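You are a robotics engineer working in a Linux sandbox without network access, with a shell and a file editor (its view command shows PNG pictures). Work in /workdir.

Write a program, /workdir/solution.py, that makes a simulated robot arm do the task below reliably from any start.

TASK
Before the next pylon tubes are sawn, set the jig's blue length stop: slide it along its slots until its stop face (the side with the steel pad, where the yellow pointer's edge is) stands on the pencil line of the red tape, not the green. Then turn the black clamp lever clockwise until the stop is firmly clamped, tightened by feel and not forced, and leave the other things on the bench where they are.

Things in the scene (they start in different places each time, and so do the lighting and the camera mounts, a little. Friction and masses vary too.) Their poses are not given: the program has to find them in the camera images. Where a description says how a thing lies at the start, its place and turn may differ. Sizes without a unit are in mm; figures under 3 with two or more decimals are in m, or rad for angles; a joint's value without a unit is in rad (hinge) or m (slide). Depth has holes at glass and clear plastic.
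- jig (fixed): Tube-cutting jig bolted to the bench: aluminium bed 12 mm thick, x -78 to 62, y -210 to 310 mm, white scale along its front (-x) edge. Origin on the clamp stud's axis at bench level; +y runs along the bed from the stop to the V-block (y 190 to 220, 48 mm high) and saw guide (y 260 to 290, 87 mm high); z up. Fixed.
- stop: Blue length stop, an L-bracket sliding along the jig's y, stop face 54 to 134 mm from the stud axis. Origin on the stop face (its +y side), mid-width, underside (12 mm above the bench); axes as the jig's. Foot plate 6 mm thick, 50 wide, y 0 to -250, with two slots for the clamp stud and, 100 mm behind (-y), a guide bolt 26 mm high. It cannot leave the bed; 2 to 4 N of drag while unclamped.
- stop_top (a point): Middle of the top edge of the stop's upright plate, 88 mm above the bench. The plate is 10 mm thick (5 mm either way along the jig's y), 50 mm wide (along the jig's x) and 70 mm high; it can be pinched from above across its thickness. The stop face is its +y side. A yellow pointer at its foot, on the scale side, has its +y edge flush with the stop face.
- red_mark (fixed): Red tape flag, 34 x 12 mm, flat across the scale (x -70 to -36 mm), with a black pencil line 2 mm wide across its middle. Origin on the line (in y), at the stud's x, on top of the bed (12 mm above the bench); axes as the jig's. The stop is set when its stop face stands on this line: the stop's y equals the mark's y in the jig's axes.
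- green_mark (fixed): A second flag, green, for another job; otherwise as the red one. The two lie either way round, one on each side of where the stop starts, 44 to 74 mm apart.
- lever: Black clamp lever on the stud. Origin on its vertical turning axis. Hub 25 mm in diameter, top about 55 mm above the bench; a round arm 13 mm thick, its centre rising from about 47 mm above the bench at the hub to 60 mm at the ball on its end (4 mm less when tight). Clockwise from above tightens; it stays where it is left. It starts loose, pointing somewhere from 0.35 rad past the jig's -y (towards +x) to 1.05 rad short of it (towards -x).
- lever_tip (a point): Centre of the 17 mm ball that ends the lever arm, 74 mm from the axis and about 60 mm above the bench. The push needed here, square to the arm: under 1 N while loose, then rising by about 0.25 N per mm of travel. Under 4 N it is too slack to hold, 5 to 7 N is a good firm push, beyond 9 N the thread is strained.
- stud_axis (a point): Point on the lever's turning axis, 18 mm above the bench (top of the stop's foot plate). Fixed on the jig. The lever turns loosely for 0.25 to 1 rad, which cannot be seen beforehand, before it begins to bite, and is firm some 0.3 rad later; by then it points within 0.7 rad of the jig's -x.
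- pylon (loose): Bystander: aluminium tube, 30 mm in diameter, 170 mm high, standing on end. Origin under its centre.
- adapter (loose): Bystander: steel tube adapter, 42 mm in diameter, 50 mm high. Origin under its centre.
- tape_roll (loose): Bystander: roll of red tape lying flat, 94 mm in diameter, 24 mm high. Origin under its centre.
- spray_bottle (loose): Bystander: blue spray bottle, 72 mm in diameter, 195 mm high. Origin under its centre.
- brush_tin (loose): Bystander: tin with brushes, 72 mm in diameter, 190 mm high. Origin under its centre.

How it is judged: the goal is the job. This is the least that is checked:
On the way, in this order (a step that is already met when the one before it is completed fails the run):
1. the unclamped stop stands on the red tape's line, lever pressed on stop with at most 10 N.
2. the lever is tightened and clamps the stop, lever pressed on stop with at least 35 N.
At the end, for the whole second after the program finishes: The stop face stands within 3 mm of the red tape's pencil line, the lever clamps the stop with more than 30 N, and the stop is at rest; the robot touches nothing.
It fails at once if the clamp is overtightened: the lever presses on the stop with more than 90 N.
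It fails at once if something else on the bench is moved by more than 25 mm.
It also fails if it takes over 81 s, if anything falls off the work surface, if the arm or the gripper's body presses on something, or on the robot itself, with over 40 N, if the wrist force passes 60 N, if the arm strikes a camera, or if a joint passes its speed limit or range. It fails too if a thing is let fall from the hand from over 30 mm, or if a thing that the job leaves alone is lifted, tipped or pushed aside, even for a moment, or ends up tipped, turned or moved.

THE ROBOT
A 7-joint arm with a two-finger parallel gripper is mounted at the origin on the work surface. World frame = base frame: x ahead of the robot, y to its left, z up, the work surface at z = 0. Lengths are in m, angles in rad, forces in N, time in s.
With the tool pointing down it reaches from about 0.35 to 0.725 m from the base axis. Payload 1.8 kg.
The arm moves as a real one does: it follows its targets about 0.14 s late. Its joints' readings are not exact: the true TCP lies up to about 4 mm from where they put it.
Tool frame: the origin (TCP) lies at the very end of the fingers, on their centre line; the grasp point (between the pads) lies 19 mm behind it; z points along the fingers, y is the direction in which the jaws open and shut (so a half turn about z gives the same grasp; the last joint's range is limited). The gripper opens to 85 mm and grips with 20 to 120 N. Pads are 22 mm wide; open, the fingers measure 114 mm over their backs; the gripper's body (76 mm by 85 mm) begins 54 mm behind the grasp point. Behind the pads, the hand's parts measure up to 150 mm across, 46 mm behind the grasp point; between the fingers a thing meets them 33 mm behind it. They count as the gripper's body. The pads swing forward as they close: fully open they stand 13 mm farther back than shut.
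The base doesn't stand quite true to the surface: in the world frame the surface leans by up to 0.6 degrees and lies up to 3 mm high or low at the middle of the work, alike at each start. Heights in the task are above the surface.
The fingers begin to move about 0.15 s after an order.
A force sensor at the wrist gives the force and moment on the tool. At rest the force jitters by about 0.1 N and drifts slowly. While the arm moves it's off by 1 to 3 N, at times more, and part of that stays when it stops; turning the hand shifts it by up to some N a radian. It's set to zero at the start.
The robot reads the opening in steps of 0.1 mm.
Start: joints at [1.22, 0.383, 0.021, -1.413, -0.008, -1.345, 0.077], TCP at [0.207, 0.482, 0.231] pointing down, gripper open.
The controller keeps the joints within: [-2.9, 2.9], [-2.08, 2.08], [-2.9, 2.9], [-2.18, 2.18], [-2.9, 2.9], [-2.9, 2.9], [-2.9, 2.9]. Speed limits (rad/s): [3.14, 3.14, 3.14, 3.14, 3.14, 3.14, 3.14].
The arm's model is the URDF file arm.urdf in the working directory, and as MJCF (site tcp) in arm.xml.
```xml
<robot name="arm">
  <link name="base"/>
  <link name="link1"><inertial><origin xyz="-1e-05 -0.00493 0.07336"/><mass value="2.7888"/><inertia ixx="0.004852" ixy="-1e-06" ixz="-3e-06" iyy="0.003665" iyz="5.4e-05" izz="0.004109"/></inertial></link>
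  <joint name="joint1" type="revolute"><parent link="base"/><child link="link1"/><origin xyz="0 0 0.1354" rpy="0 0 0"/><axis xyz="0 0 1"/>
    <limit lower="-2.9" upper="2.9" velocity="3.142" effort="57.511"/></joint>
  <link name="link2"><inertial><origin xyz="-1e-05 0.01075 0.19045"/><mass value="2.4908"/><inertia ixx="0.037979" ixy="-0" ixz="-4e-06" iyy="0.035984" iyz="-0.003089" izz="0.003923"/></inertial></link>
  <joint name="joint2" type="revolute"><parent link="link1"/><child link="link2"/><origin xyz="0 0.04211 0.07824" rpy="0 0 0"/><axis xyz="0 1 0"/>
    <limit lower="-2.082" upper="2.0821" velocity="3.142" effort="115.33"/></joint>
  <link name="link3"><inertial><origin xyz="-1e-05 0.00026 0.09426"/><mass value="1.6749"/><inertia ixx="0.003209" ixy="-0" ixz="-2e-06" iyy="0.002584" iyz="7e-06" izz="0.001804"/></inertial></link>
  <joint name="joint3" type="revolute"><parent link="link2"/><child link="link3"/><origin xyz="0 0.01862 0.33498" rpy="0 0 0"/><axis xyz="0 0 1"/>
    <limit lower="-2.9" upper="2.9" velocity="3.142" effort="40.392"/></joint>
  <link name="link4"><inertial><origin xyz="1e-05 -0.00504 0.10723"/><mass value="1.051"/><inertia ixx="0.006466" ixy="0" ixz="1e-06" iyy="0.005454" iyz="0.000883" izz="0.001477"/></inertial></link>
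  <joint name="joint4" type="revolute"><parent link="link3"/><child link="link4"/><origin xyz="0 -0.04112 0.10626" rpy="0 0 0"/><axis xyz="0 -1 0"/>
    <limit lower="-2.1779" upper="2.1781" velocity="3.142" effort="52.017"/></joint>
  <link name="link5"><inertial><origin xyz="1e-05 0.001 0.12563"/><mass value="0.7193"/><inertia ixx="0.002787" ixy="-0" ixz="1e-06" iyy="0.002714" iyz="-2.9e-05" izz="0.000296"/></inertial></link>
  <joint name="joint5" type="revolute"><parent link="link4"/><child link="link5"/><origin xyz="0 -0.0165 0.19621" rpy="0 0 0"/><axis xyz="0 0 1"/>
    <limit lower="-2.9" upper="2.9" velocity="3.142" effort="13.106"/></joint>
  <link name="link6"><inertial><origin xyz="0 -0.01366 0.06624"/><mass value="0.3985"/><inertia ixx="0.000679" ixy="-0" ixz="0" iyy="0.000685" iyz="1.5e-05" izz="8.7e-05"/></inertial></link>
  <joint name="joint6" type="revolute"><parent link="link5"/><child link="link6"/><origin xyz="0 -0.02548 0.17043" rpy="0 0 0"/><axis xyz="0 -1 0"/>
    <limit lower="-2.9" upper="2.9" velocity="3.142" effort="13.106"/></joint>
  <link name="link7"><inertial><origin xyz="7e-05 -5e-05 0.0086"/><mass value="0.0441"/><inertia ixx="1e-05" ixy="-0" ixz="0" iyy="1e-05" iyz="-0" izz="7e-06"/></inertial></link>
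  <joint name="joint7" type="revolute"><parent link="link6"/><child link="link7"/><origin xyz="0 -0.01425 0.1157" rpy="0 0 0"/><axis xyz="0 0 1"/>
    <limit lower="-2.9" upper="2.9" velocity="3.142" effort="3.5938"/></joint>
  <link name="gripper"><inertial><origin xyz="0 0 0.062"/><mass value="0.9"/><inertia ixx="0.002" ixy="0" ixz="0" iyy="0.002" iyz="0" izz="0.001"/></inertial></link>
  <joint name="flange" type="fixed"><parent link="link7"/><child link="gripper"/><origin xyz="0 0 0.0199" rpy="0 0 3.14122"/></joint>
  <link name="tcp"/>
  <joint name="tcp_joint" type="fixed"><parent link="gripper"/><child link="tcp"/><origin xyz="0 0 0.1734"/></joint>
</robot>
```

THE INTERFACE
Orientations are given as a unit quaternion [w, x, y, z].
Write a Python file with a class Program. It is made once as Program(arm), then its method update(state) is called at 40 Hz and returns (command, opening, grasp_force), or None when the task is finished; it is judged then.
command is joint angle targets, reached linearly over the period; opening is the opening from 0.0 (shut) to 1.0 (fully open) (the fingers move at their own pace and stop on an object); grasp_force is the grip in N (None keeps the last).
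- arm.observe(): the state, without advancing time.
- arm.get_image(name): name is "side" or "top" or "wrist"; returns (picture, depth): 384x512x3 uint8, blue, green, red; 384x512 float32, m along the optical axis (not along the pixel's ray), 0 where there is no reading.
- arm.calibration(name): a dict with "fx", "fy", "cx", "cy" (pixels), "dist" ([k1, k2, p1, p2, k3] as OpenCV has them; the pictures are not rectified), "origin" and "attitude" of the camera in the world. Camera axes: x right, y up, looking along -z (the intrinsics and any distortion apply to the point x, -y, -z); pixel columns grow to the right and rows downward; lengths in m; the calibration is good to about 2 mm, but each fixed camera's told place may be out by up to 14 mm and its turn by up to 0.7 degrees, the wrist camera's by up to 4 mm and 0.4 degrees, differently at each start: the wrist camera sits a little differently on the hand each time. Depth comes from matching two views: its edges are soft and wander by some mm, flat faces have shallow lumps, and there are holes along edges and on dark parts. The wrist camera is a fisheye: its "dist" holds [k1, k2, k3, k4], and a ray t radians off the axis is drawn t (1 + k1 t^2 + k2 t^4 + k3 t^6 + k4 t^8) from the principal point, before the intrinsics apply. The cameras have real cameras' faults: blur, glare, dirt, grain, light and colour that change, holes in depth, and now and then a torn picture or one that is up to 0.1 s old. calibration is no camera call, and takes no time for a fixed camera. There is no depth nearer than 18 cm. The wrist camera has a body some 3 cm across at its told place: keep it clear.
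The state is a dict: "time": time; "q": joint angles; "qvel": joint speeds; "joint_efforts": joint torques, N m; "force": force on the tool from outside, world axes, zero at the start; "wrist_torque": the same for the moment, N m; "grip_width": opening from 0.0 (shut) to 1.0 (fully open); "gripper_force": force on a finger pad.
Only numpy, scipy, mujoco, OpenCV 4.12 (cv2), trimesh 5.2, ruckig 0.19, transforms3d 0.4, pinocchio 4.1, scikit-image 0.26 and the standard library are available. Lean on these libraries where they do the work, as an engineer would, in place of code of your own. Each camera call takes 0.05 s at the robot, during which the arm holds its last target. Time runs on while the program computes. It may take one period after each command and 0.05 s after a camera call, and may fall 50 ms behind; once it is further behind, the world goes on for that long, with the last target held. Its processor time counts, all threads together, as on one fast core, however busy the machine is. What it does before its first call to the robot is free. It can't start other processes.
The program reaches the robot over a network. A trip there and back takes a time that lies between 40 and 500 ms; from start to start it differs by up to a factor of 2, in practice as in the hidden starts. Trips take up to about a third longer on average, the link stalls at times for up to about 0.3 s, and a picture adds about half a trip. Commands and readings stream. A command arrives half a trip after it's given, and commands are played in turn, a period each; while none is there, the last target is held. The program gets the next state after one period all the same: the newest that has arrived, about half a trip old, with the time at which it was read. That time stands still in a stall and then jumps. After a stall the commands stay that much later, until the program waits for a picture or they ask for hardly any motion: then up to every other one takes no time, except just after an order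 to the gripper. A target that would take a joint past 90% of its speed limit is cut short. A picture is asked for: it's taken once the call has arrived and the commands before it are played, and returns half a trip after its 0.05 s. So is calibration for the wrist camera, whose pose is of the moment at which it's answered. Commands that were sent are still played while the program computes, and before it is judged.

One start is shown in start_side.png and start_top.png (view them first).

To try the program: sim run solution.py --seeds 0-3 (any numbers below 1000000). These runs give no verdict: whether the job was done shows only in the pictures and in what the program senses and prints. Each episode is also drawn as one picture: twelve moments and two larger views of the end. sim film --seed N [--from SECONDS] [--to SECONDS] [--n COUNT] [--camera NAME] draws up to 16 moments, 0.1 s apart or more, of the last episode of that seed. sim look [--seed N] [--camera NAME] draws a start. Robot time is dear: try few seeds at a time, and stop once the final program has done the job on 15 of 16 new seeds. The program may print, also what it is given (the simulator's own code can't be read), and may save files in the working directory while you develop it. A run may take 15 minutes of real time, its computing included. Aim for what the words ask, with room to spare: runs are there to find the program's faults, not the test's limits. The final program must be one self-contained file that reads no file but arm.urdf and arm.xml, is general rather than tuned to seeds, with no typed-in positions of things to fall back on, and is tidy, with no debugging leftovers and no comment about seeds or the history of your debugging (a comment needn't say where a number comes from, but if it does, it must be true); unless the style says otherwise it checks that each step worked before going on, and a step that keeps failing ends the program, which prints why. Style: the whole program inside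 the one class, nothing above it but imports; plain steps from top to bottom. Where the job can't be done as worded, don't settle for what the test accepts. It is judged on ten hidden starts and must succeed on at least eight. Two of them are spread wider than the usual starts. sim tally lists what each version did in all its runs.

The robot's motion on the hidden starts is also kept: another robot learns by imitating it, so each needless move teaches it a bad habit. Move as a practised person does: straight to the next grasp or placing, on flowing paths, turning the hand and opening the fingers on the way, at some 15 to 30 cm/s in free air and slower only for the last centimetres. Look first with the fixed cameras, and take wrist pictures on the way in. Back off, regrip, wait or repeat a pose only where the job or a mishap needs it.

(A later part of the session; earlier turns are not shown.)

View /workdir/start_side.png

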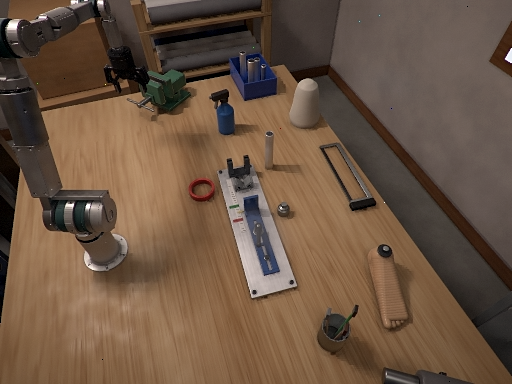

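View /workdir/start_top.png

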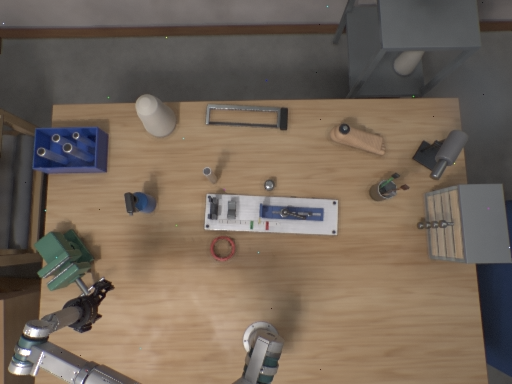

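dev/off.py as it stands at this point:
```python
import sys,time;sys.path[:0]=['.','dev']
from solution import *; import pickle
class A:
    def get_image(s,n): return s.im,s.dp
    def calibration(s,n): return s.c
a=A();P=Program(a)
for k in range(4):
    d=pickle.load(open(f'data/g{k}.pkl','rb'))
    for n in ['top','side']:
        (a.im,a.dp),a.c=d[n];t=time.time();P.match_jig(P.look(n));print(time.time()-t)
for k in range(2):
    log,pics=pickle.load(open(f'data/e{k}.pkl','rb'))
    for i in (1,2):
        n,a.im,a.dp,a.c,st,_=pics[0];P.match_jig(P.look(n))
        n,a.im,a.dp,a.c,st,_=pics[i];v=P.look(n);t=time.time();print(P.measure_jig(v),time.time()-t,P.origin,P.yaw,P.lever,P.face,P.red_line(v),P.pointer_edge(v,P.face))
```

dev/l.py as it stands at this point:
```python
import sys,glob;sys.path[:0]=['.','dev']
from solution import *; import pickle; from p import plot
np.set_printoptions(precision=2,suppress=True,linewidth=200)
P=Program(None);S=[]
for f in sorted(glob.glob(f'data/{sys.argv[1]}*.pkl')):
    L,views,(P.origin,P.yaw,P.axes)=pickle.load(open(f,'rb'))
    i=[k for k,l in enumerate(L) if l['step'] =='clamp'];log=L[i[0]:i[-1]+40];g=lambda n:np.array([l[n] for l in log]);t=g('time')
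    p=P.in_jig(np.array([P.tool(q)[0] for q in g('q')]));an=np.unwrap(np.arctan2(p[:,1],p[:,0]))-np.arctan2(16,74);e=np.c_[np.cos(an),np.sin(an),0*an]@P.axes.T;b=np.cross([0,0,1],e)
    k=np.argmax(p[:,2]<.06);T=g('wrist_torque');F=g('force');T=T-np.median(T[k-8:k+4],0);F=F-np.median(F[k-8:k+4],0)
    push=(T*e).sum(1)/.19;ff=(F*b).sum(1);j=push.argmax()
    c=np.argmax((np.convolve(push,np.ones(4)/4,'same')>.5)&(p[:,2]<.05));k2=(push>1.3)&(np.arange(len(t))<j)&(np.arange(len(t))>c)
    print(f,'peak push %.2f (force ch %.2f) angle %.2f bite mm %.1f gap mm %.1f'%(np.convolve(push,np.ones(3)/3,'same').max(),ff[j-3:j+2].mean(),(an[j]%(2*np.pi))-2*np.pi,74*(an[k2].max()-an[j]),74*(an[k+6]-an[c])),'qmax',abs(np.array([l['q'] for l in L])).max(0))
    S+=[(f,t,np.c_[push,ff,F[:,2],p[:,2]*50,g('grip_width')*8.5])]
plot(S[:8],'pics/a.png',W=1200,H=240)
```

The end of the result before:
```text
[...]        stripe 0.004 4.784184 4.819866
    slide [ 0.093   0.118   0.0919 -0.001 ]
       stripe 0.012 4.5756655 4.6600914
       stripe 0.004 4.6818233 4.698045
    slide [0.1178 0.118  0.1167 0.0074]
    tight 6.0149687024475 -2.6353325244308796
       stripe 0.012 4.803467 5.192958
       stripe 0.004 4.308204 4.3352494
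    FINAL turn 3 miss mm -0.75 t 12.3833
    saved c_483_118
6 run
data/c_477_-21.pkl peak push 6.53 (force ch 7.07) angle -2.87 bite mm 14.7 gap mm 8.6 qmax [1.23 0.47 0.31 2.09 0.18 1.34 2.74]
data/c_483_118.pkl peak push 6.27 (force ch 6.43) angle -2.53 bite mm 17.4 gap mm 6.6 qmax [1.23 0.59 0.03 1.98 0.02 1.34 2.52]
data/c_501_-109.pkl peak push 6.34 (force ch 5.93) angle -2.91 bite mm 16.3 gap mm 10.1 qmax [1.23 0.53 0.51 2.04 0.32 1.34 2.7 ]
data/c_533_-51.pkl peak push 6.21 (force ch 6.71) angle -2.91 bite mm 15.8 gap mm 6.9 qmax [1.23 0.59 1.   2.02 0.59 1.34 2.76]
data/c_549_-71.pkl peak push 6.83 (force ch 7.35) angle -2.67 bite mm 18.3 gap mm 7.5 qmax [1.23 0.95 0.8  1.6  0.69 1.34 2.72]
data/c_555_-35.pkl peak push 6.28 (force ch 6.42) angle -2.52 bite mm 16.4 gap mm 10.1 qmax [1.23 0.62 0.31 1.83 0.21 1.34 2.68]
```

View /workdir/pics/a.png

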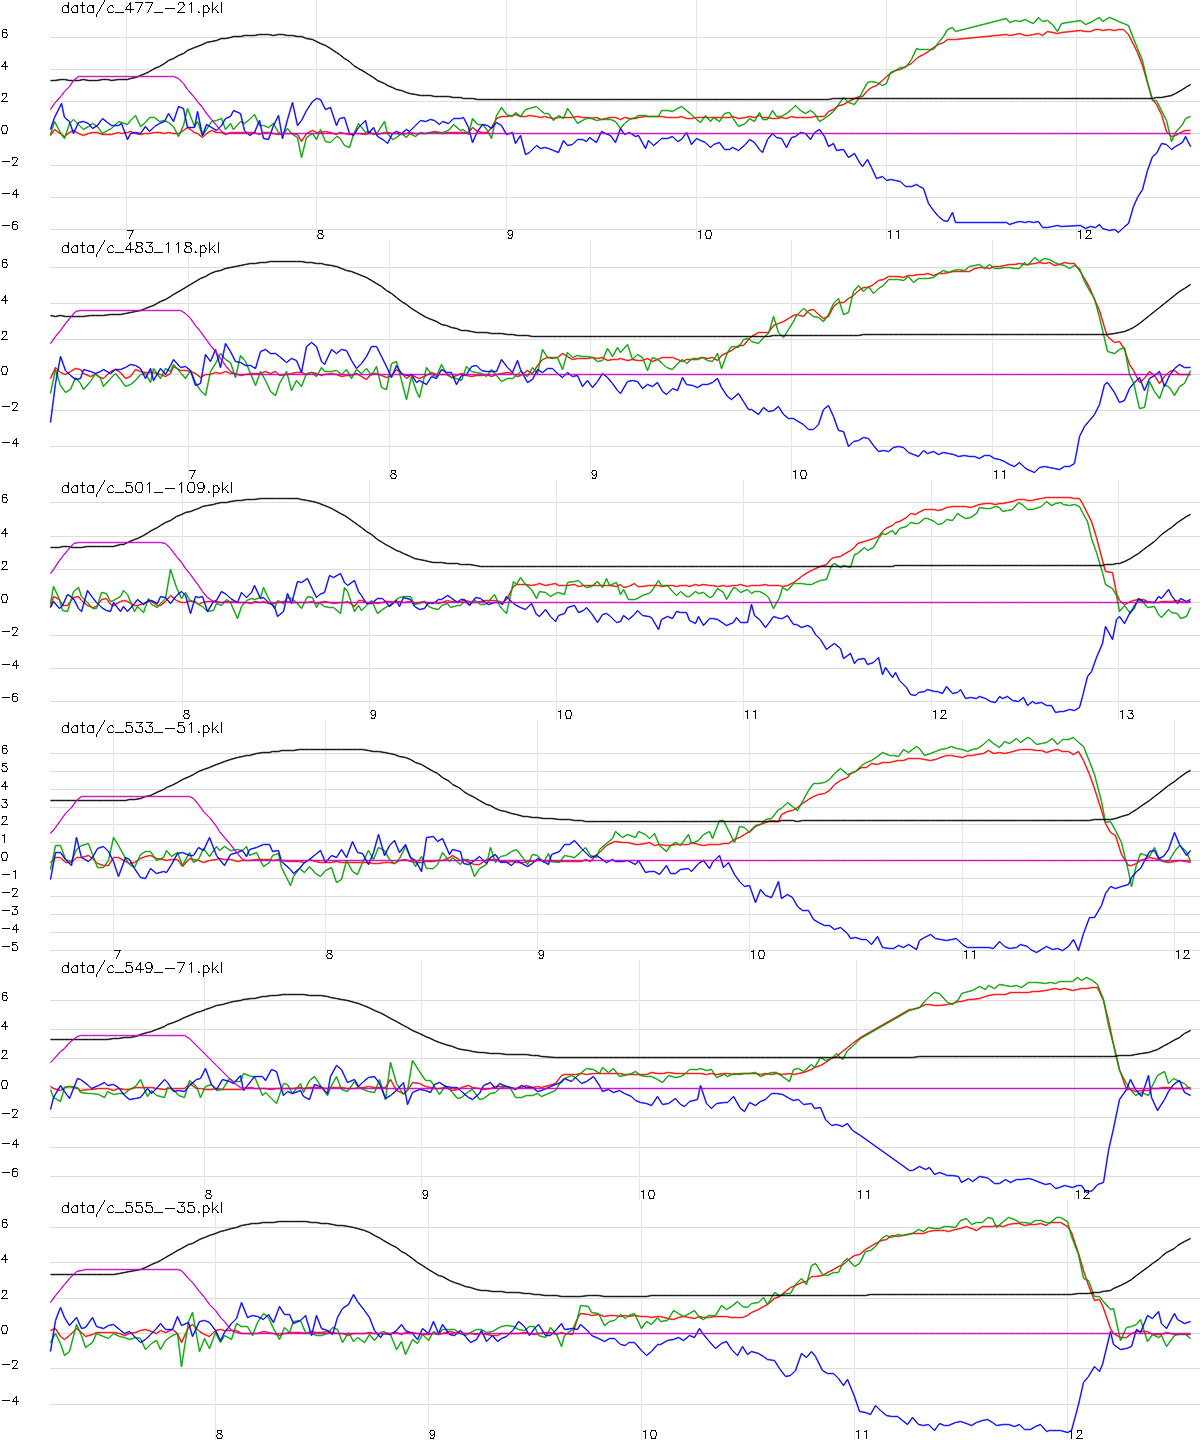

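```bash
cd /workdir; python - <<'E'
import pickle,cv2,numpy as np
R=[]
for f in ['c_501_-109','c_483_118']:
    L,v,_=pickle.load(open(f'data/{f}.pkl','rb'))
    d=v[1]['depth'];b=cv2.applyColorMap(np.clip((.32-d)/.15*255,0,255).astype('uint8'),cv2.COLORMAP_JET); b[d==0]=0
    R.append(np.hstack([v[0]['picture'],v[1]['picture'],b]))
cv2.imwrite('pics/a.png',np.vstack(R))
E
```

View /workdir/pics/a.png

```bash
cd /workdir; sim film --seed 8 --from 0.5 --to 13 --n 16
```

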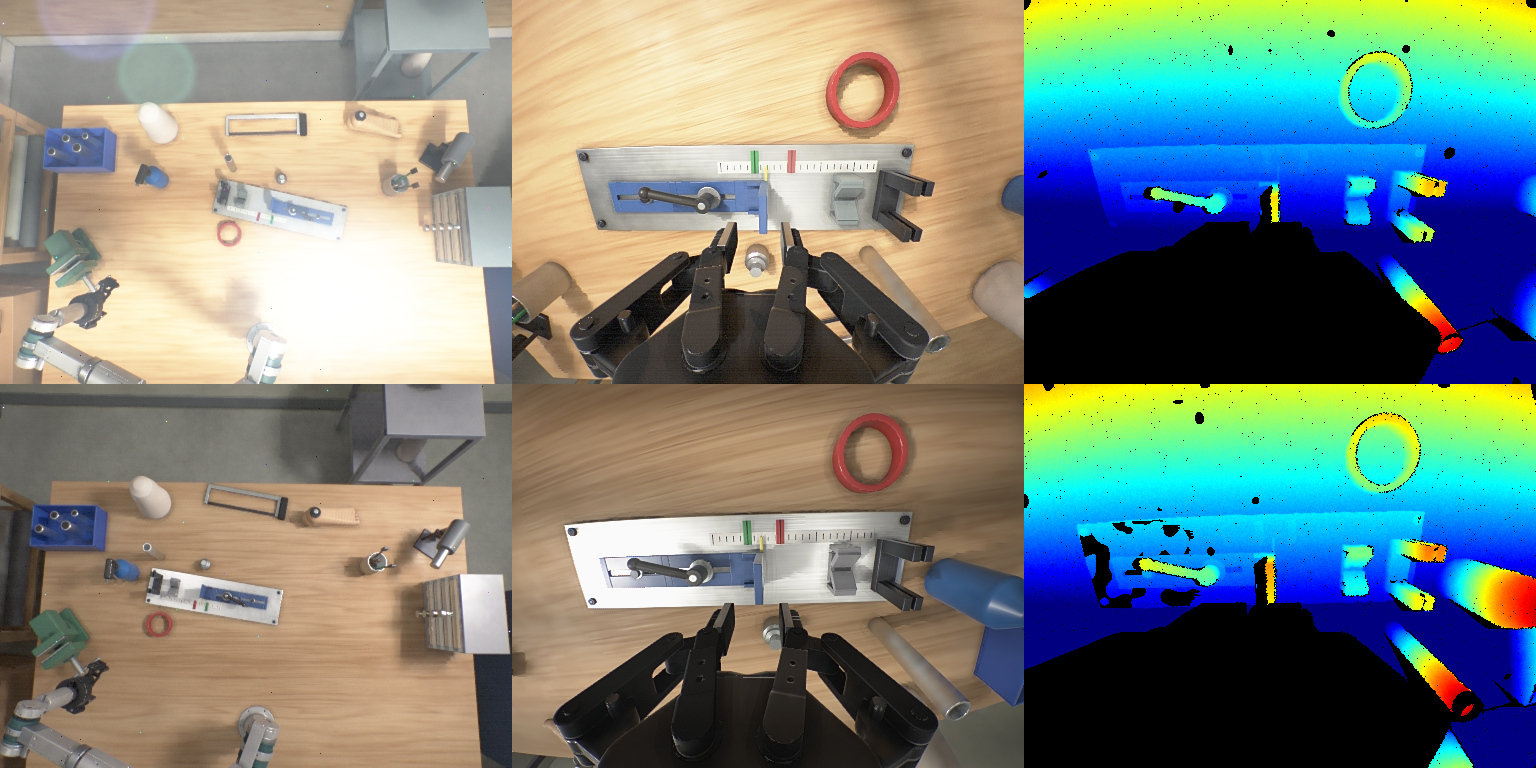

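```text
picture: /workdir/pics/part_0_8.png
```

View /workdir/pics/part_0_8.png

```bash
cd /workdir; cat solution.py
```

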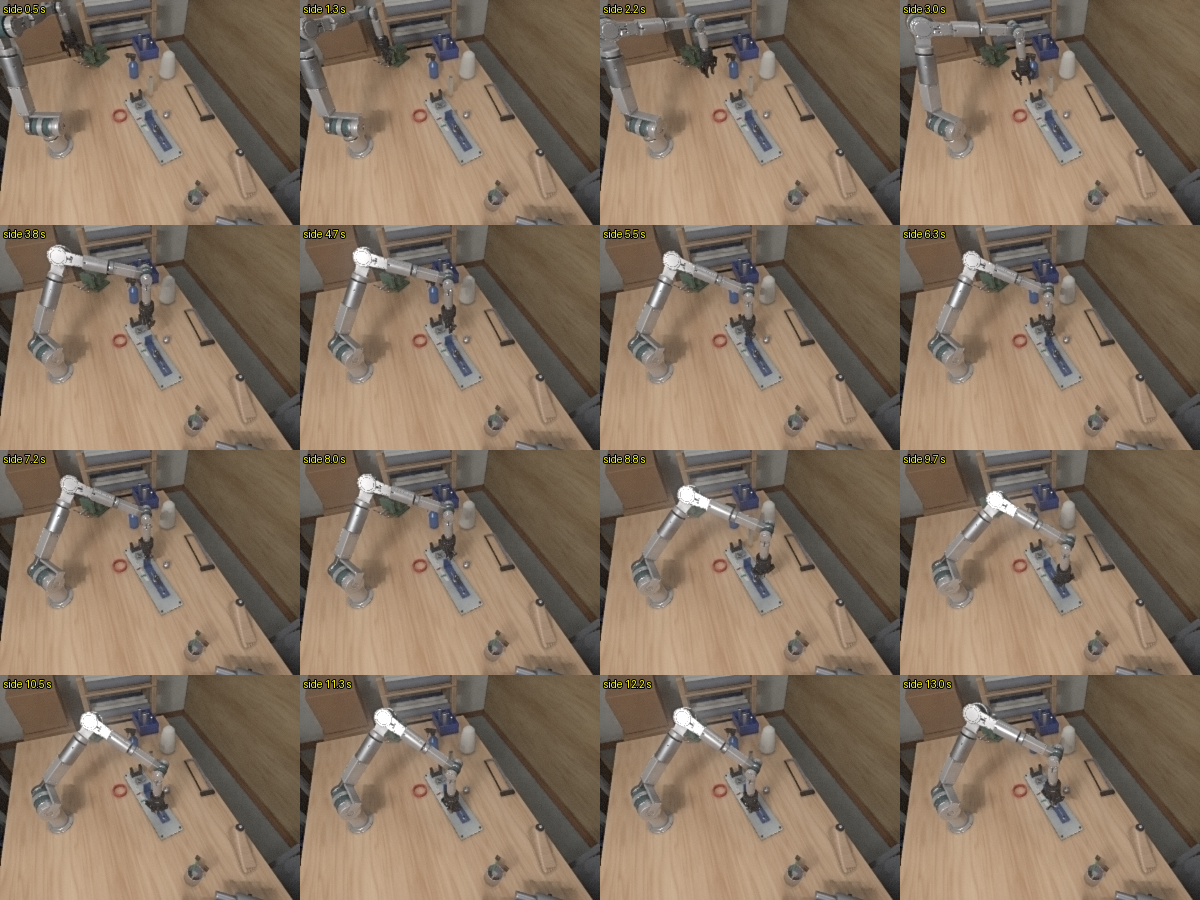

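```text
from collections import deque
from types import SimpleNamespace

import cv2
import mujoco
import numpy as np
import ruckig
from scipy.interpolate import BSpline
from scipy.ndimage import gaussian_filter1d
from scipy.optimize import least_squares
from scipy.spatial.transform import Rotation


class Program:
    """Sets the jig's length stop on the red line, then tightens the clamp lever by feel.

    The hand always points down. A hand pose is [x, y, z, yaw, swivel] in the world: yaw is the
    direction from the fingers to the wrist camera, swivel is joint 3, which swings the elbow.
    Steps that take time are generators that yield once per control period.
    """

    PERIOD = 0.025
    DELAY = 0.28             # from a command to the reading that shows it

    # The jig, in its own frame (m).
    BED_TOP = 0.012
    FOOT_TOP = 0.018
    PLATE_TOP = 0.088
    PLATE_HALF = 0.005
    FACE_MIDWAY = 0.094
    LEVER_LENGTH = 0.074
    FIRST_FIRM_ANGLE = -np.pi + 1.0
    LAST_ANGLE = -np.pi - 1.0

    # The hand's work (m, N).
    LOOK_HEIGHT = 0.150
    PINCH_HEIGHT = 0.068
    CROSS_HEIGHT = 0.125
    PUSH_HEIGHT = 0.045
    PUSH_OFFSET = 0.016      # ball centre to the centre line of the shut fingers
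    PUSH_GAP = 0.013         # room left behind the ball on the way down
    JAW_SPAN = 0.085
    JAW_READY = 0.036
    GRIP = 30.0
    FIRM = 6.0
    BITE_RATE = 280.0        # rise of the push per m of the ball's travel
    SENSOR_TO_BALL = 0.19    # moment at the wrist per N of push
    ARM_GIVE = 0.005         # how far the hand stays behind its target under a firm push
    BUMP = 18.0
    ON_LINE = 0.0013
    TRIES = 3

    def __init__(self, arm):
        cv2.setNumThreads(1)
        self.arm = arm
        self.model = mujoco.MjModel.from_xml_path("arm.xml")
        self.data = mujoco.MjData(self.model)
        self.templates = [(yaw, self.jig_template(yaw)) for yaw in np.arange(-np.pi, np.pi, 0.05)]
        self.jaws = self.JAW_SPAN
        self.swivel, self.half_turn = 0.0, np.pi
        self.recent = deque(maxlen=16)
        self.steps = self.job()

    def update(self, state):
        self.state = state
        self.recent.append(state)
        try:
            next(self.steps)
        except StopIteration:
            return None
        except RuntimeError as reason:
            print(f"Stopped: {reason}")
            return None
        return self.q, self.jaws / self.JAW_SPAN, self.GRIP

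    # ------------------------------------------------------------------ the job

    def job(self):
        self.q = self.state["q"].copy()
        self.pose = self.hand_pose()
        self.find_jig()
        self.choose_wrist_turn()
        yield from self.come_over_stop()
        yield from self.pinch_stop()
        yield from self.set_stop()
        yield from self.let_go()
        yield from self.clamp()
        yield from self.withdraw()

    def find_jig(self):
        """Places the jig roughly, from a fixed camera."""
        for camera in ("top", "side", "top"):
            if self.match_jig(self.look(camera)):
                return
        raise RuntimeError("the fixed cameras do not show the jig")

    def choose_wrist_turn(self):
        """Picks the way round by which the wrist camera gets to the scale side with the least elbow swing."""
        options = []
        for half_turn in (np.pi, -np.pi):
            self.half_turn = half_turn
            swivel = self.swivel_for([self.over_stop(y, self.PINCH_HEIGHT) for y in (0.04, 0.14)])
            if swivel is not None:
                options.append((abs(swivel) + (0.3 if half_turn < 0 else 0), swivel, half_turn))
        if not options:
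            raise RuntimeError("the stop is out of the arm's reach")
        _, self.swivel, self.half_turn = min(options)

    def come_over_stop(self):
        """Arcs over the bystanders to above the stop."""
        over = self.over_stop(self.FACE_MIDWAY - self.PLATE_HALF, self.LOOK_HEIGHT)
        high = over.copy()
        high[2] = self.pose[2] + 0.015
        self.jaws = self.JAW_READY
        if not (yield from self.move([high, over])):
            raise RuntimeError("the hand bumped into something on the way to the jig")

    def survey(self):
        """Places the jig, the lever, the stop and the red line exactly, from the wrist camera."""
        for _ in range(self.TRIES):
            yield from self.settle()
            view = self.look("wrist")
            if self.measure_jig(view):
                self.line = self.red_line(view)
                print("survey", self.lever, self.face, self.line, self.pointer_edge(view, self.face))
                if self.line is not None:
                    return
            yield from self.move([self.pose + [-0.02, 0, 0.005, 0, 0]])
        raise RuntimeError("the wrist camera does not show the stop, the lever and the red flag")

    def pinch_stop(self):
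        """Comes down astride the upright plate and shuts the fingers on it."""
        for _ in range(self.TRIES):
            yield from self.survey()
            y = self.face - self.PLATE_HALF
            heights = (self.CROSS_HEIGHT, self.PLATE_TOP + 0.012, self.PINCH_HEIGHT)
            if (yield from self.move([self.over_stop(y, z) for z in heights], speed=0.16)):
                self.jaws = 0.0
                gripped = yield from self.wait_for(lambda: self.state["gripper_force"] > self.GRIP / 2, 1.5)
                if gripped and abs(self.gap() - 2 * self.PLATE_HALF) < 0.004:
                    return
            yield from self.let_go()
            yield from self.move([self.over_stop(y, self.LOOK_HEIGHT)], guarded=False)
        raise RuntimeError("the fingers do not get hold of the stop's plate")

    def set_stop(self):
        """Slides the stop until the wrist camera shows its pointer on the red line."""
        lead = self.face - self.hand_y()
        for slides_left in range(self.TRIES + 1, -1, -1):
            view = self.look("wrist")
            self.state = self.arm.observe()
            hand = self.hand_y()
            line, face = self.red_line(view), self.pointer_edge(view, hand + lead)
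            print("slide", np.round([hand + 0.005, line or 0, face or 0, self.in_jig(self.pose[:3])[1] - hand], 4))
            if line is not None:
                self.line = line
            if face is not None:
                lead = face - hand
            miss = self.line - (hand + lead)
            if abs(miss) < self.ON_LINE:
                return
            if slides_left:
                yield from self.slide_to(hand + miss)
        raise RuntimeError(f"the stop stays {1000 * abs(miss):.1f} mm off the red line")

    def slide_to(self, goal):
        """Steers by the joint readings, since the arm gives way by some mm under the drag."""
        side = np.sign(goal - self.hand_y())
        y, speed, start_force = self.in_jig(self.pose[:3])[1], 0.0, self.state["force"]
        trail = deque(maxlen=round(self.DELAY / self.PERIOD) + 1)
        for _ in range(round(6 / self.PERIOD)):
            hand = self.hand_y()
            trail.append(side * np.array([y, hand]))
            still_to_come = max(0, min(trail[-1] - trail[0]))
            left = side * (goal - hand) - still_to_come
            if left < 0.0002 or abs((self.state["force"] - start_force) @ self.axes[:, 1]) > self.BUMP:
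                break
            creep = 0.025 if side * (y - hand) < 0 else 0.005
            wanted = 0.0 if self.link_stalled() else np.clip(3.5 * left, creep, 0.055)
            speed = min(wanted, speed + 0.3 * self.PERIOD)
            y += side * speed * self.PERIOD
            self.aim(self.over_stop(y, self.PINCH_HEIGHT))
            yield
        for _ in range(6):
            yield

    def let_go(self):
        """Opens the fingers and takes the strain off the arm, so that the hand stays where it is."""
        self.jaws = self.JAW_READY
        for pose in np.linspace(self.pose, np.r_[self.hand_pose()[:3], self.pose[3:]], 8)[1:]:
            self.aim(pose)
            yield
        if not (yield from self.wait_for(lambda: self.gap() > 0.014, 1.5)):
            raise RuntimeError("the fingers do not open")

    def clamp(self):
        """Pushes the lever round until it is firm, and looks for it again if the finger misses it."""
        pinch_swivel = self.swivel
        for _ in range(self.TRIES):
            if (yield from self.go_behind_lever()) and (yield from self.tighten()):
                return
            self.swivel = pinch_swivel
            up = self.pose.copy()
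            up[2] = self.over_stop(0, self.LOOK_HEIGHT)[2]
            yield from self.move([up], guarded=False)
            yield from self.move([self.over_stop(self.line, self.LOOK_HEIGHT)])
            yield from self.survey()
        raise RuntimeError("the lever does not come firm")

    def go_behind_lever(self):
        """Hops to the slack side of the lever's ball, shutting the fingers once they are clear."""
        self.angle = self.lever + self.PUSH_GAP / self.LEVER_LENGTH
        sweep = np.linspace(self.angle, self.LAST_ANGLE, 4)
        self.swivel = self.swivel_for([self.behind_ball(angle, self.PUSH_HEIGHT) for angle in sweep])
        if self.swivel is None:
            raise RuntimeError("the lever is out of the arm's reach")
        up = self.pose.copy()
        up[2] = self.over_stop(0, self.CROSS_HEIGHT)[2]
        corners = [up, self.behind_ball(self.angle, self.CROSS_HEIGHT), self.behind_ball(self.angle, self.PUSH_HEIGHT)]
        return (yield from self.move(corners, shut_above=self.PLATE_TOP + 0.008))

    def tighten(self):
        """Follows the ball's circle, slowing as the push rises. False if the lever never bites.

        The push is read from the moment at the wrist, which is much steadier than the force. The
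        target leads the hand by little more than the travel still needed, however late the readings.
        """
        zero = np.median([state["wrist_torque"] for state in self.recent], axis=0)
        speed, felt = 0.0, deque(maxlen=3)
        for _ in range(round(12 / self.PERIOD)):
            hand = self.hand_pose()[:3]
            x, y, _ = self.in_jig(hand)
            ball_angle = np.arctan2(y, x) - np.arctan2(self.PUSH_OFFSET, self.LEVER_LENGTH)
            outward, backward, _ = (self.axes @ self.turn(ball_angle)).T
            felt.append((self.state["wrist_torque"] - zero) @ outward / self.SENSOR_TO_BALL)
            push = np.median(felt)
            if push > self.FIRM:
                break
            if self.angle < self.LAST_ANGLE:
                return False
            lead = (hand - self.pose[:3]) @ backward
            left = (self.FIRM - push) / self.BITE_RATE + self.ARM_GIVE - lead
            speed = np.clip(3.5 * left, 0.005, min(0.05, speed + 0.2 * self.PERIOD))
            self.angle -= speed * self.PERIOD / self.LEVER_LENGTH
            self.aim(self.behind_ball(self.angle, self.PUSH_HEIGHT))
            yield
        print("tight", push, self.angle)
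        if push < self.FIRM or self.angle > self.FIRST_FIRM_ANGLE:
            raise RuntimeError(f"the lever is stuck at a push of {push:.1f} N")
        return True

    def withdraw(self):
        """Eases off the ball and rises clear."""
        back = self.angle + 0.2
        heights = (self.PUSH_HEIGHT, self.PUSH_HEIGHT + 0.015, self.CROSS_HEIGHT)
        yield from self.move([self.behind_ball(back, z) for z in heights], speed=0.2, guarded=False)
        yield from self.settle()

    # ------------------------------------------------------------------ moving

    def at(self, x, y, z, yaw):
        """The hand pose for a place and a turn given in the jig's frame."""
        return np.r_[self.origin + self.axes @ [x, y, z], self.yaw + yaw, self.swivel]

    def over_stop(self, y, z):
        """The hand pose on the stop's track, with the wrist camera on the scale side."""
        return self.at(0, y, z, self.half_turn)

    def behind_ball(self, angle, z):
        """The hand pose at which the back of a finger meets the ball of a lever at this angle.

        Either finger will do: it is the one that unwinds the wrist from its half turn.
        """
        x, y, _ = self.turn(angle) @ [self.LEVER_LENGTH, self.PUSH_OFFSET, 0]
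        return self.at(x, y, z, angle + np.pi if self.half_turn > 0 else max(angle, -np.pi))

    def move(self, corners, speed=0.28, guarded=True, shut_above=np.inf):
        """Flows past the corners to the last of them. Returns False if the hand is stopped by a bump."""
        points = np.array([self.pose, *corners])
        degree = min(2, len(corners))
        knots = np.r_[[0] * degree, np.linspace(0, 1, len(points) - degree + 1), [1] * degree]
        curve = BSpline(knots, points, degree)
        marks = np.linspace(0, 1, 400)
        strides = np.diff(curve(marks), axis=0) * [1, 1, 1, 0.13, 0]
        way = np.r_[0, np.cumsum(np.linalg.norm(strides, axis=1))]
        request, timing = ruckig.InputParameter(1), ruckig.Trajectory(1)
        request.current_position, request.target_position = [0.0], [way[-1]]
        request.max_velocity, request.max_acceleration, request.max_jerk = [speed], [0.6], [3.0]
        ruckig.Ruckig(1).calculate(request, timing)
        start_force = self.state["force"]
        for t in np.arange(0, timing.duration, self.PERIOD) + self.PERIOD:
            if guarded and np.linalg.norm(self.state["force"] - start_force) > self.BUMP:
                return False
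            self.aim(curve(np.interp(timing.at_time(min(t, timing.duration))[0][0], way, marks)))
            if self.in_jig(self.pose[:3])[2] > shut_above:
                self.jaws = 0.0
            yield
        return True

    def wait_for(self, condition, seconds):
        for _ in range(round(seconds / self.PERIOD)):
            if condition():
                return True
            yield
        return False

    def settle(self):
        """Lets the arm catch up with its target."""
        yield from self.wait_for(lambda: np.linalg.norm(self.hand_pose()[:3] - self.pose[:3]) < 0.004, 0.6)

    def aim(self, pose):
        self.pose, self.q = pose, self.solve(pose, self.q)

    def swivel_for(self, poses):
        """The elbow swing nearest the present one that keeps the joints in range at these poses, or None."""
        q, postures = self.q, []
        for last, pose in zip([self.pose, *poses], poses):
            for waypoint in np.linspace(last, pose, 2 + int(3 * np.linalg.norm(pose - last))):
                q = self.solve(waypoint, q)
            postures.append(q)
        limits = self.model.jnt_range[:, 1] - [0.1, 0.1, 0.1, 0.05, 0.1, 0.1, 0.14]
        ways = {1: postures, -1: postures}
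        for change in np.arange(0, 1.65, 0.1):
            for side in ways:
                swivel = self.swivel + side * change
                ways[side] = [self.solve(np.r_[pose[:4], swivel], q) for pose, q in zip(poses, ways[side])]
                if all(np.all(abs(q) < limits) and np.linalg.norm(self.tool(q)[0] - pose[:3]) < 0.001
                       for pose, q in zip(poses, ways[side])):
                    return swivel
        return None

    def solve(self, pose, q):
        """Joint angles near q for a hand pose."""
        q, free, jacobian = q.copy(), [0, 1, 3, 4, 5, 6], np.zeros((6, 7))
        q[2] = pose[4]
        wanted = self.turn(pose[3]) * [1, -1, -1]
        for _ in range(3):
            place, axes = self.tool(q)
            mujoco.mj_comPos(self.model, self.data)
            mujoco.mj_jacSite(self.model, self.data, jacobian[:3], jacobian[3:], 0)
            error = np.r_[pose[:3] - place, Rotation.from_matrix(wanted @ axes.T).as_rotvec()]
            q[free] += np.linalg.solve(jacobian[:, free], error)
        return q

    def tool(self, q):
        self.data.qpos[:] = q
        mujoco.mj_kinematics(self.model, self.data)
        return self.data.site_xpos[0].copy(), self.data.site_xmat[0].reshape(3, 3).copy()

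    # ------------------------------------------------------------------ feeling

    def hand_pose(self):
        place, axes = self.tool(self.state["q"])
        return np.r_[place, np.arctan2(axes[1, 0], axes[0, 0]), self.state["q"][2]]

    def hand_y(self):
        return self.in_jig(self.hand_pose()[:3])[1]

    def gap(self):
        return self.state["grip_width"] * self.JAW_SPAN

    def link_stalled(self):
        return self.recent[-4]["time"] == self.state["time"]

    # ------------------------------------------------------------------ seeing

    def look(self, camera):
        picture, depth = self.arm.get_image(camera)
        told = self.arm.calibration(camera)
        return SimpleNamespace(
            picture=picture.astype(np.float32), depth=depth, origin=np.array(told["origin"]),
            axes=Rotation.from_quat(told["attitude"], scalar_first=True).as_matrix() * [1, -1, -1],
            matrix=np.array([[told["fx"], 0, told["cx"]], [0, told["fy"], told["cy"]], [0, 0, 1]]),
            dist=np.array(told["dist"], float), lens=cv2.fisheye if camera == "wrist" else cv2)

    def plan_view(self, view, xs, ys, z):
        """Blue, green and red on an even grid (rows xs, columns ys) at height z in the jig's frame."""
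        corner = self.origin + self.axes @ [xs[0], ys[0], z] - view.origin
        to_ray = view.axes.T @ np.c_[self.axes[:, 1] * (ys[1] - ys[0]), self.axes[:, 0] * (xs[1] - xs[0]), corner]
        maps = view.lens.initUndistortRectifyMap(view.matrix, view.dist, np.linalg.inv(to_ray), np.eye(3),
                                                 (len(ys), len(xs)), cv2.CV_32FC1)
        return cv2.split(cv2.remap(view.picture, *maps, cv2.INTER_LINEAR, borderMode=cv2.BORDER_REPLICATE))

    def cloud(self, view):
        """The wrist camera's depth readings as points in the world."""
        rows, columns = np.nonzero(view.depth[:280] > 0)
        pixels = np.c_[columns, rows].astype(float)
        rays = cv2.fisheye.undistortPoints(pixels[:, None], view.matrix, view.dist)[:, 0]
        return (np.c_[rays, np.ones(len(rays))] * view.depth[rows, columns, None]) @ view.axes.T + view.origin

    def jig_template(self, yaw):
        """How blue the jig looks from above, centred on its bed: bench 0, bed 1, stop 2."""
        fine = np.arange(-0.32, 0.3201, 0.002)
        u, v = np.meshgrid(fine, fine, indexing="ij")
        x, y = np.cos(yaw) * u + np.sin(yaw) * v, np.cos(yaw) * v - np.sin(yaw) * u + 0.05
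        bed = (x > -0.078) & (x < 0.062) & (y > -0.21) & (y < 0.31)
        stop = (abs(x) < 0.025) & (y < self.FACE_MIDWAY) & (y > self.FACE_MIDWAY - 0.25)
        return cv2.blur(bed.astype(np.float32) + stop, (3, 3))[::4, ::4]

    def match_jig(self, view):
        """Sets the jig's frame to the best match of its template anywhere on the bench."""
        self.set_frame(np.zeros(3), 0.0)
        xs, ys = np.arange(-0.1, 1.1, 0.008), np.arange(-0.8, 0.8, 0.008)
        blue, _, red = self.plan_view(view, xs, ys, self.BED_TOP)
        blueness = np.log((blue + 8) / (red + 8))
        matches = []
        for yaw, template in self.templates:
            _, score, _, (column, row) = cv2.minMaxLoc(cv2.matchTemplate(blueness, template, cv2.TM_CCOEFF_NORMED))
            matches.append((score, yaw, xs[row + len(template) // 2], ys[column + len(template) // 2]))
        score, yaw, x, y = max(matches)
        self.set_frame(np.array([x, y, 0]) - self.turn(yaw) @ [0, 0.05, 0], yaw)
        print("match", score, self.origin, yaw)
        return score > 0.4

    def measure_jig(self, view):
        """Refines the jig's frame and finds the lever's angle and the stop face. False if it can't."""
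        world = self.cloud(view)

        # Level the frame on the bench around the bed.
        points = self.in_jig(world)
        bench = points[(abs(points[:, 0] + 0.008) > 0.095) & (abs(points[:, 0]) < 0.22)
                       & (abs(points[:, 1] - 0.05) < 0.25) & (abs(points[:, 2]) < 0.012)][::5]
        if len(bench) < 300:
            return False
        rows = np.c_[bench[:, :2], np.ones(len(bench))]
        *slope, height = least_squares(lambda c: rows @ c - bench[:, 2], np.zeros(3), loss="cauchy", f_scale=0.001).x
        up = self.axes @ [-slope[0], -slope[1], 1]
        self.set_frame(self.origin + height * self.axes[:, 2], self.yaw, up)

        # Square it to the long edges of the blue foot.
        xs, ys = np.arange(-0.07, 0.07, 0.0005), np.arange(-0.13, 0.05, 0.002)
        blue, _, red = self.plan_view(view, xs, ys, self.FOOT_TOP)
        rise = gaussian_filter1d(blue - red, 2, axis=0, order=1)
        edges = rise[:-100] - rise[100:]
        fits = []
        for skew in np.arange(-0.08, 0.08, 0.002):
            shear = np.array([[1, 0, 0], [-skew * 4, 1, -skew * ys[0] / 0.0005]])
            profile = cv2.warpAffine(edges, shear, edges.shape[::-1], flags=cv2.INTER_LINEAR | cv2.WARP_INVERSE_MAP).mean(axis=1)
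            fits.append((profile.max(), skew, xs[profile.argmax() + 50]))
        contrast, skew, x = max(fits)
        self.set_frame(self.origin + x * self.axes[:, 0], self.yaw + skew, up)

        # The plate and the lever are all that stand high on this part of the bed.
        points = self.in_jig(world)
        x, y, z = points.T
        top = points[(abs(x) < 0.035) & (y > 0.02) & (y < 0.17) & (abs(z - self.PLATE_TOP) < 0.005)]
        if len(top) < 60:
            return False
        middle = np.median(top[:, 1])
        lever = self.fit_lever(points[y < middle - 0.025])
        if lever is None:
            return False
        hub_y, self.lever = lever
        self.set_frame(self.origin + hub_y * self.axes[:, 1], self.yaw, up)
        self.face = middle - hub_y + self.PLATE_HALF
        print("measure", np.round([contrast, skew, hub_y, np.median(top[:, 0]), np.median(top[:, 2]), len(top)], 4).tolist())
        return 0.048 < self.face < 0.14

    def fit_lever(self, points):
        """The y of the lever's hub and its angle, or None if the points do not fit a lever."""
        x, y, z = points.T
        points = points[(x > -0.09) & (x < 0.05) & (y > -0.12) & (z > 0.04) & (z < 0.075)]
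        on_track = points[abs(points[:, 0]) < 0.012]
        if len(points) < 200 or len(on_track) < 50:
            return None
        hub_y = np.percentile(on_track[:, 1], 97) - 0.011
        x, y, _ = points.mean(axis=0)
        angle = np.arctan2(y - hub_y, x) % (2 * np.pi) - 2 * np.pi
        fit = least_squares(self.lever_misfit, [0, hub_y, angle], args=(points,), loss="cauchy", f_scale=0.0015)
        print("   lever", fit.x, np.median(abs(fit.fun)), len(points))
        return fit.x[1:] if abs(fit.x[0]) < 0.008 and np.median(abs(fit.fun)) < 0.0025 else None

    def lever_misfit(self, guess, points):
        """Distances of points from the surface of a lever with this hub place and angle."""
        along, across, z = ((points - [guess[0], guess[1], 0]) @ self.turn(guess[2])).T
        hub = np.maximum(np.hypot(along, across) - 0.0125, z - 0.055)
        share = np.clip(along / self.LEVER_LENGTH, 0, 1)
        arm = np.linalg.norm([along - share * self.LEVER_LENGTH, across, z - 0.047 - 0.013 * share], axis=0) - 0.0065
        ball = np.linalg.norm([along - self.LEVER_LENGTH, across, z - 0.060], axis=0) - 0.0085
        return np.min([hub, arm, ball], axis=0)

    def red_line(self, view):
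        """The y of the pencil line, which is the middle of the red flag."""
        ys = np.arange(0.03, 0.16, 0.00025)
        blue, green, red = self.plan_view(view, np.arange(-0.067, -0.051, 0.001), ys, self.BED_TOP)
        return self.stripe(np.median(red - green, axis=0), ys, 0.012)

    def pointer_edge(self, view, near):
        """The y of the yellow pointer's edge, which is the stop face."""
        ys = near + np.arange(-0.014, 0.010, 0.00025)
        blue, green, red = self.plan_view(view, np.arange(-0.042, -0.027, 0.001), ys, 0.016)
        middle = self.stripe(np.median(np.minimum(red, green) - blue, axis=0), ys, 0.004)
        return None if middle is None else middle + 0.002

    def stripe(self, profile, ys, width):
        """The middle of the bright stripe of this width in a profile, or None if there is none."""
        span = round(width / (ys[1] - ys[0]))
        rise = gaussian_filter1d(profile, 4, order=1)
        edges = rise[:-span] - rise[span:]
        best = edges.argmax()
        print("   stripe", width, rise[best], -rise[best + span])
        return ys[best] + width / 2 if min(rise[best], -rise[best + span]) > 0.5 else None

    # ------------------------------------------------------------------ frames

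    def set_frame(self, origin, yaw, up=(0, 0, 1)):
        z = np.array(up) / np.linalg.norm(up)
        y = np.cross(z, self.turn(yaw)[:, 0])
        y /= np.linalg.norm(y)
        self.origin, self.yaw, self.axes = origin, yaw, np.c_[np.cross(y, z), y, z]

    def in_jig(self, points):
        return (points - self.origin) @ self.axes

    @staticmethod
    def turn(angle):
        c, s = np.cos(angle), np.sin(angle)
        return np.array([[c, -s, 0], [s, c, 0], [0, 0, 1]])
```

```bash
cd /workdir; cat > dev/ed3.py <<'E'
import re
s=open('solution.py').read()
def rep(x,y):
    global s
    assert s.count(x)==1,x
    s=s.replace(x,y)
def between(x,y,new):
    global s
    a=s.index(x); b=s.index(y,a); s=s[:a]+new+s[b:]
s=re.sub(r'\n +print\("[^\n]*','',s)
between('    # The jig, in its own','    def __init__','''    # The jig, in its own frame (m, rad).
    BED_MIDDLE = 0.05
    BED_TOP = 0.012
    FOOT_TOP = 0.018
    FOOT_WIDTH = 0.05
    PLATE_TOP = 0.088
    PLATE_HALF = 0.005
    FACE_MIDWAY = 0.094
    FLAG_WIDTH = 0.012
    POINTER_WIDTH = 0.004
    LEVER_LENGTH = 0.074
    FIRST_FIRM_ANGLE = -np.pi + 1.0
    LAST_FIRM_ANGLE = -np.pi - 1.0

    # The hand's work (m, N). Heights are those of the fingertips above the bench.
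    LOOK_HEIGHT = 0.150
    PINCH_HEIGHT = 0.068
    CROSS_HEIGHT = 0.125
    PUSH_HEIGHT = 0.045
    PUSH_OFFSET = 0.016      # from the ball's centre to the centre line of the shut fingers
    PUSH_GAP = 0.014         # room left behind the ball on the way down
    JAW_SPAN = 0.085
    JAW_READY = 0.036
    GRIP = 30.0
    ON_LINE = 0.0013         # largest accepted distance of the pointer's edge from the line
    FIRM = 6.0               # push on the ball at which tightening ends
    BITE_RATE = 280.0        # rise of the push per m of the ball's travel
    SENSOR_TO_BALL = 0.185   # moment at the wrist per N of push
    ARM_GIVE = 0.0055        # how far the hand stays behind its target under a firm push
    BUMP = 18.0
    TRIES = 3

''')
s=s.replace('self.LAST_ANGLE','self.LAST_FIRM_ANGLE')
rep('''        yield from self.withdraw()
''','''        yield from self.withdraw()
        print(f"Done: stop set {1000 * abs(self.miss):.1f} mm from the red line, lever pushed to {self.push:.1f} N.")
''')
between('    def find_jig','    def choose_wrist','''    def find_jig(self):
        """Places the jig roughly from the top camera, or from the side camera if that sees it better."""
        best = (0.0, 0.0, 0.0, 0.0)
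        for camera, good_enough in (("top", 0.8), ("side", 0.5), ("top", 0.4)):
            best = max(best, self.match_jig(self.look(camera)))
            score, yaw, x, y = best
            if score > good_enough:
                self.set_frame(np.array([x, y, 0]) - self.turn(yaw) @ [0, self.BED_MIDDLE, 0], yaw)
                return
        raise RuntimeError("the fixed cameras do not show the jig")

''')
between('    def survey','    def pinch_stop','''    def survey(self):
        """Places the jig, the lever, the stop and the red line exactly, from the wrist camera."""
        for tries_left in reversed(range(self.TRIES)):
            yield from self.settle()
            view = self.look("wrist")
            if self.measure_jig(view):
                self.line = self.red_line(view)
                if self.line is not None:
                    return
            if tries_left:
                yield from self.move([self.pose + np.r_[self.axes @ [0.012, -0.02, 0.005], 0, 0]])
        raise RuntimeError("the wrist camera does not show the stop, the lever and the red flag")

''')
between('    def set_stop','    def slide_to','''    def set_stop(self):
        """Slides the stop until the wrist camera shows its pointer on the red line.

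        Where glare hides the line or the pointer, its last sighting and the hand's travel stand in.
        """
        hand_to_face = self.face - self.hand_y()
        for slides_left in reversed(range(self.TRIES + 2)):
            view = self.look("wrist")
            self.state = self.arm.observe()
            hand = self.hand_y()
            line, face = self.red_line(view), self.pointer_edge(view, hand + hand_to_face)
            if line is not None:
                self.line = line
            if face is not None:
                hand_to_face = face - hand
            self.miss = self.line - (hand + hand_to_face)
            if abs(self.miss) < self.ON_LINE:
                return
            if slides_left:
                yield from self.slide_to(hand + self.miss)
        raise RuntimeError(f"the stop stays {1000 * abs(self.miss):.1f} mm off the red line")

''')
rep('''        for _ in range(6):
            yield
''','''        for _ in range(round(0.15 / self.PERIOD)):
            yield
''')
rep('"""Steers by the joint readings, since','"""Takes the hand to this y. Steers by the joint readings, since')
rep('''            up = self.pose.copy()
            up[2] = self.over_stop(0, self.LOOK_HEIGHT)[2]
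            yield from self.move([up], guarded=False)
''','''            yield from self.move([self.straight_up(self.LOOK_HEIGHT)], guarded=False)
''')
rep('''        up = self.pose.copy()
        up[2] = self.over_stop(0, self.CROSS_HEIGHT)[2]
        corners = [up, self.behind_ball(self.angle, self.CROSS_HEIGHT), self.behind_ball(self.angle, self.PUSH_HEIGHT)]
''','''        corners = [self.straight_up(self.CROSS_HEIGHT), self.behind_ball(self.angle, self.CROSS_HEIGHT),
                   self.behind_ball(self.angle, self.PUSH_HEIGHT)]
''')
rep('''    def over_stop(self''','''    def straight_up(self, z):
        """The present hand pose, raised to this height above the bench."""
        return self.pose + [0, 0, z - self.in_jig(self.pose[:3])[2], 0, 0]

    def over_stop(self''')
rep('push = np.median(felt)\n            if push >','self.push = np.median(felt)\n            if self.push >')
rep('(self.FIRM - push)','(self.FIRM - self.push)')
rep('if push < self.FIRM','if self.push < self.FIRM'); rep('{push:.1f} N")\n        return True','{self.push:.1f} N")\n        return True')
rep('''        Either finger will do: it is the one that unwinds the wrist from its half turn.''',
'''        The finger used is the one for which the wrist unwinds from its half turn.''')
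rep('np.sin(yaw) * u + 0.05','np.sin(yaw) * u + self.BED_MIDDLE')
rep('''"""Sets the jig's frame to the best match of its template anywhere on the bench."""''','''"""The score, the yaw and the bed's middle of the best template match anywhere on the bench."""''')
between('        score, yaw, x, y = max(matches)','    def fit_lever','''        return max(matches)

    def measure_jig(self, view):
        """Refines the jig's frame and finds the lever's angle and the stop face. False if it can't."""
        cloud = self.cloud(view)
        if not self.level_frame(self.in_jig(cloud)):
            return False
        self.square_frame(view)
        points = self.in_jig(cloud)
        x, y, z = points.T
        plate_top = y[(abs(x) < 0.035) & (y > 0.02) & (y < 0.17) & (abs(z - self.PLATE_TOP) < 0.005)]
        if len(plate_top) < 40:
            return False
        plate_y = np.median(plate_top)
        lever = self.fit_lever(points[y < plate_y - 0.025])
        if lever is None:
            return False
        hub_y, self.lever = lever
        self.origin = self.origin + hub_y * self.axes[:, 1]
        self.face = plate_y - hub_y + self.PLATE_HALF
        return 0.048 < self.face < 0.14

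    def level_frame(self, points):
        """Lays the jig's frame on the plane of the bench beside the bed. False if too little of it shows."""
        x, y, z = points.T
        bench = points[(abs(x) > 0.1) & (abs(x) < 0.22) & (abs(y - self.BED_MIDDLE) < 0.25) & (abs(z) < 0.015)][::5]
        if len(bench) < 300:
            return False
        rows = np.c_[bench[:, :2], np.ones(len(bench))]
        fit = least_squares(lambda plane: rows @ plane - bench[:, 2], np.zeros(3), loss="cauchy", f_scale=0.001)
        slope_x, slope_y, height = fit.x
        self.set_frame(self.origin + height * self.axes[:, 2], self.yaw, self.axes @ [-slope_x, -slope_y, 1])
        return True

    def square_frame(self, view):
        """Turns and shifts the jig's frame so that its y axis runs midway between the blue foot's edges."""
        dx, dy = 0.0005, 0.002
        xs, ys = np.arange(-0.07, 0.07, dx), np.arange(-0.13, 0.05, dy)
        blue, _, red = self.plan_view(view, xs, ys, self.FOOT_TOP)
        span = round(self.FOOT_WIDTH / dx)
        rise = gaussian_filter1d(blue - red, 2, axis=0, order=1)
        edges = rise[:-span] - rise[span:]
        fits = []
        for skew in np.arange(-0.08, 0.08, 0.002):
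            shear = np.array([[1, 0, 0], [skew * dy / dx, 1, skew * ys[0] / dx]])
            profile = cv2.warpAffine(edges, shear, edges.shape[::-1]).mean(axis=1)
            fits.append((profile.max(), skew, xs[profile.argmax()] + self.FOOT_WIDTH / 2))
        _, skew, x = max(fits)
        self.set_frame(self.origin + x * self.axes[:, 0], self.yaw + skew, self.axes[:, 2])

''')
rep('''        blue, green, red = self.plan_view(view, np.arange(-0.067''','''        _, green, red = self.plan_view(view, np.arange(-0.067''')
rep('ys, 0.012)','ys, self.FLAG_WIDTH)');rep('ys, 0.004)','ys, self.POINTER_WIDTH)');rep('middle + 0.002','middle + self.POINTER_WIDTH / 2')
rep('middle of the red flag."""','middle of the red flag, or None."""');rep('which is the stop face."""','which is the stop face, or None."""')
rep('''        rows, columns = np.nonzero(view.depth[:280] > 0)''','''        rows, columns = np.nonzero(view.depth > 0)''')
open('solution.py','w').write(s)
E
python dev/ed3.py; awk 'length>120' solution.py; grep -n print solution.py
cat > dev/off.py <<'E'
import sys,glob,time;sys.path[:0]=['.','dev']
from solution import *; import pickle
P=Program(None)
for f in sorted(glob.glob('data/[abc]_*.pkl')):
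    L,views,(o,y,a)=pickle.load(open(f,'rb'))
    V=[SimpleNamespace(**{**d,'picture':d['picture'].astype('f4'),'lens':cv2.fisheye if d['lens']=='wrist' else cv2}) for d in views]
    P.look=lambda c:V[0];P.find_jig();t=time.time();ok=P.measure_jig(V[1]);t=time.time()-t;r=(np.round((P.origin-o)*1e3,1),round(P.yaw-y,4));ok2=0
    for k in range(8):
        P.set_frame(np.r_[o[:2]+np.random.uniform(-.03,.03,2),0],y+np.random.uniform(-.06,.06));ok2+=P.measure_jig(V[1]) and np.linalg.norm(P.origin-o)<.0015 and abs(P.yaw-y)<.01
    print(f,ok,*r,ok2,round(t,3))
E
python dev/off.py
(cat solution.py; sed "s/TAG/f/;s/INSPECT/1/" dev/wrap.txt; cat <<'E'
    def survey(s):
        yield from _P.survey(s)
        s._n=getattr(s,'_n',0)+1; print('survey',s._n,s.state['time'],s.face,s.lever)
        if s._n==1: s.face+=0.045
        if s._n==2: s.lever-=0.75
    def red_line(s,v):
        s._r=getattr(s,'_r',0)+1
        return None if s._r==1 else _P.red_line(s,v)
E
) > dev/fault1.py
(cat solution.py | sed 's/max(angle, -np.pi))/max(angle, -2.3))/; s/for half_turn in (np.pi, -np.pi)/for half_turn in (-np.pi,)/'; sed "s/TAG/m/;s/INSPECT/1/" dev/wrap.txt) > dev/fault2.py
sim run dev/fault1.py --seeds 10;  sim run dev/fault2.py --seeds 9; python dev/l.py m_
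```

```text
76:            print(f"Stopped: {reason}")
93:        print(f"Done: stop set {1000 * abs(self.miss):.1f} mm from the red line, lever pushed to {self.push:.1f} N.")
data/a_502_-121.pkl True [-0. -0.  0.] 0.0 8 0.083
data/a_502_84.pkl True [ 0. -0.  0.] 0.0 8 0.071
data/b_483_-181.pkl True [ 0.  0. -0.] 0.0 8 0.068
data/b_489_-26.pkl True [-0.   0.1 -0. ] 0.0 8 0.089
data/b_497_32.pkl True [-0. -0.  0.] 0.0 8 0.066
data/b_501_84.pkl True [ 0. -0.  0.] 0.0 8 0.063
data/b_516_-14.pkl True [-0. -0.  0.] 0.0 8 0.08
data/b_561_99.pkl True [-0. -0.  0.] 0.0 8 0.076
data/c_477_-21.pkl True [ 0.   0.1 -0. ] 0.0 8 0.079
data/c_483_118.pkl True [-0. -0. -0.] 0.0 8 0.064
data/c_501_-109.pkl True [ 0.  0. -0.] 0.0 8 0.083
data/c_533_-51.pkl True [ 0.  -0.   0.1] 0.0 8 0.08
data/c_549_-71.pkl True [-0.  0. -0.] 0.0 8 0.061
data/c_555_-35.pkl True [ 0.  0. -0.] 0.0 8 0.062
seed 10: ran (31.3 s, 0.24 s of it while the program computed)
  peaks (forces smoothed over 0.04 s; joint_speed as a share of its limit): {'wrist_N': 8.66, 'joint_speed': 0.67}
  printed:
    survey 1 4.2333 0.0938382414917105 -1.8487899000152541
    survey 2 8.6417 0.09579134472547046 -1.8354984350251502
    survey 3 21.6833 0.1245667687182308 -1.844053080375406
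    FINAL turn 3 miss mm -0.75 t 27.375
    Done: stop set 0.3 mm from the red line, lever pushed to 6.0 N.
    saved f_557_-37
seed 10 drawn, picture: /workdir/pics/film_21_10.png
1 run
seed 9: ran (17.02 s, 0.17 s of it while the program computed)
  peaks (forces smoothed over 0.04 s; joint_speed as a share of its limit): {'wrist_N': 14.72, 'joint_speed': 0.53}
  printed:
    FINAL turn -3 miss mm -0.25 t 13.5917
    Done: stop set 0.1 mm from the red line, lever pushed to 6.0 N.
    saved m_532_-54
seed 9 drawn, picture: /workdir/pics/film_22_9.png
1 run
data/m_532_-54.pkl peak push 6.38 (force ch 6.42) angle -2.98 bite mm 20.2 gap mm 9.0 qmax [1.23 0.84 0.8  1.69 0.66 1.34 2.75]
```

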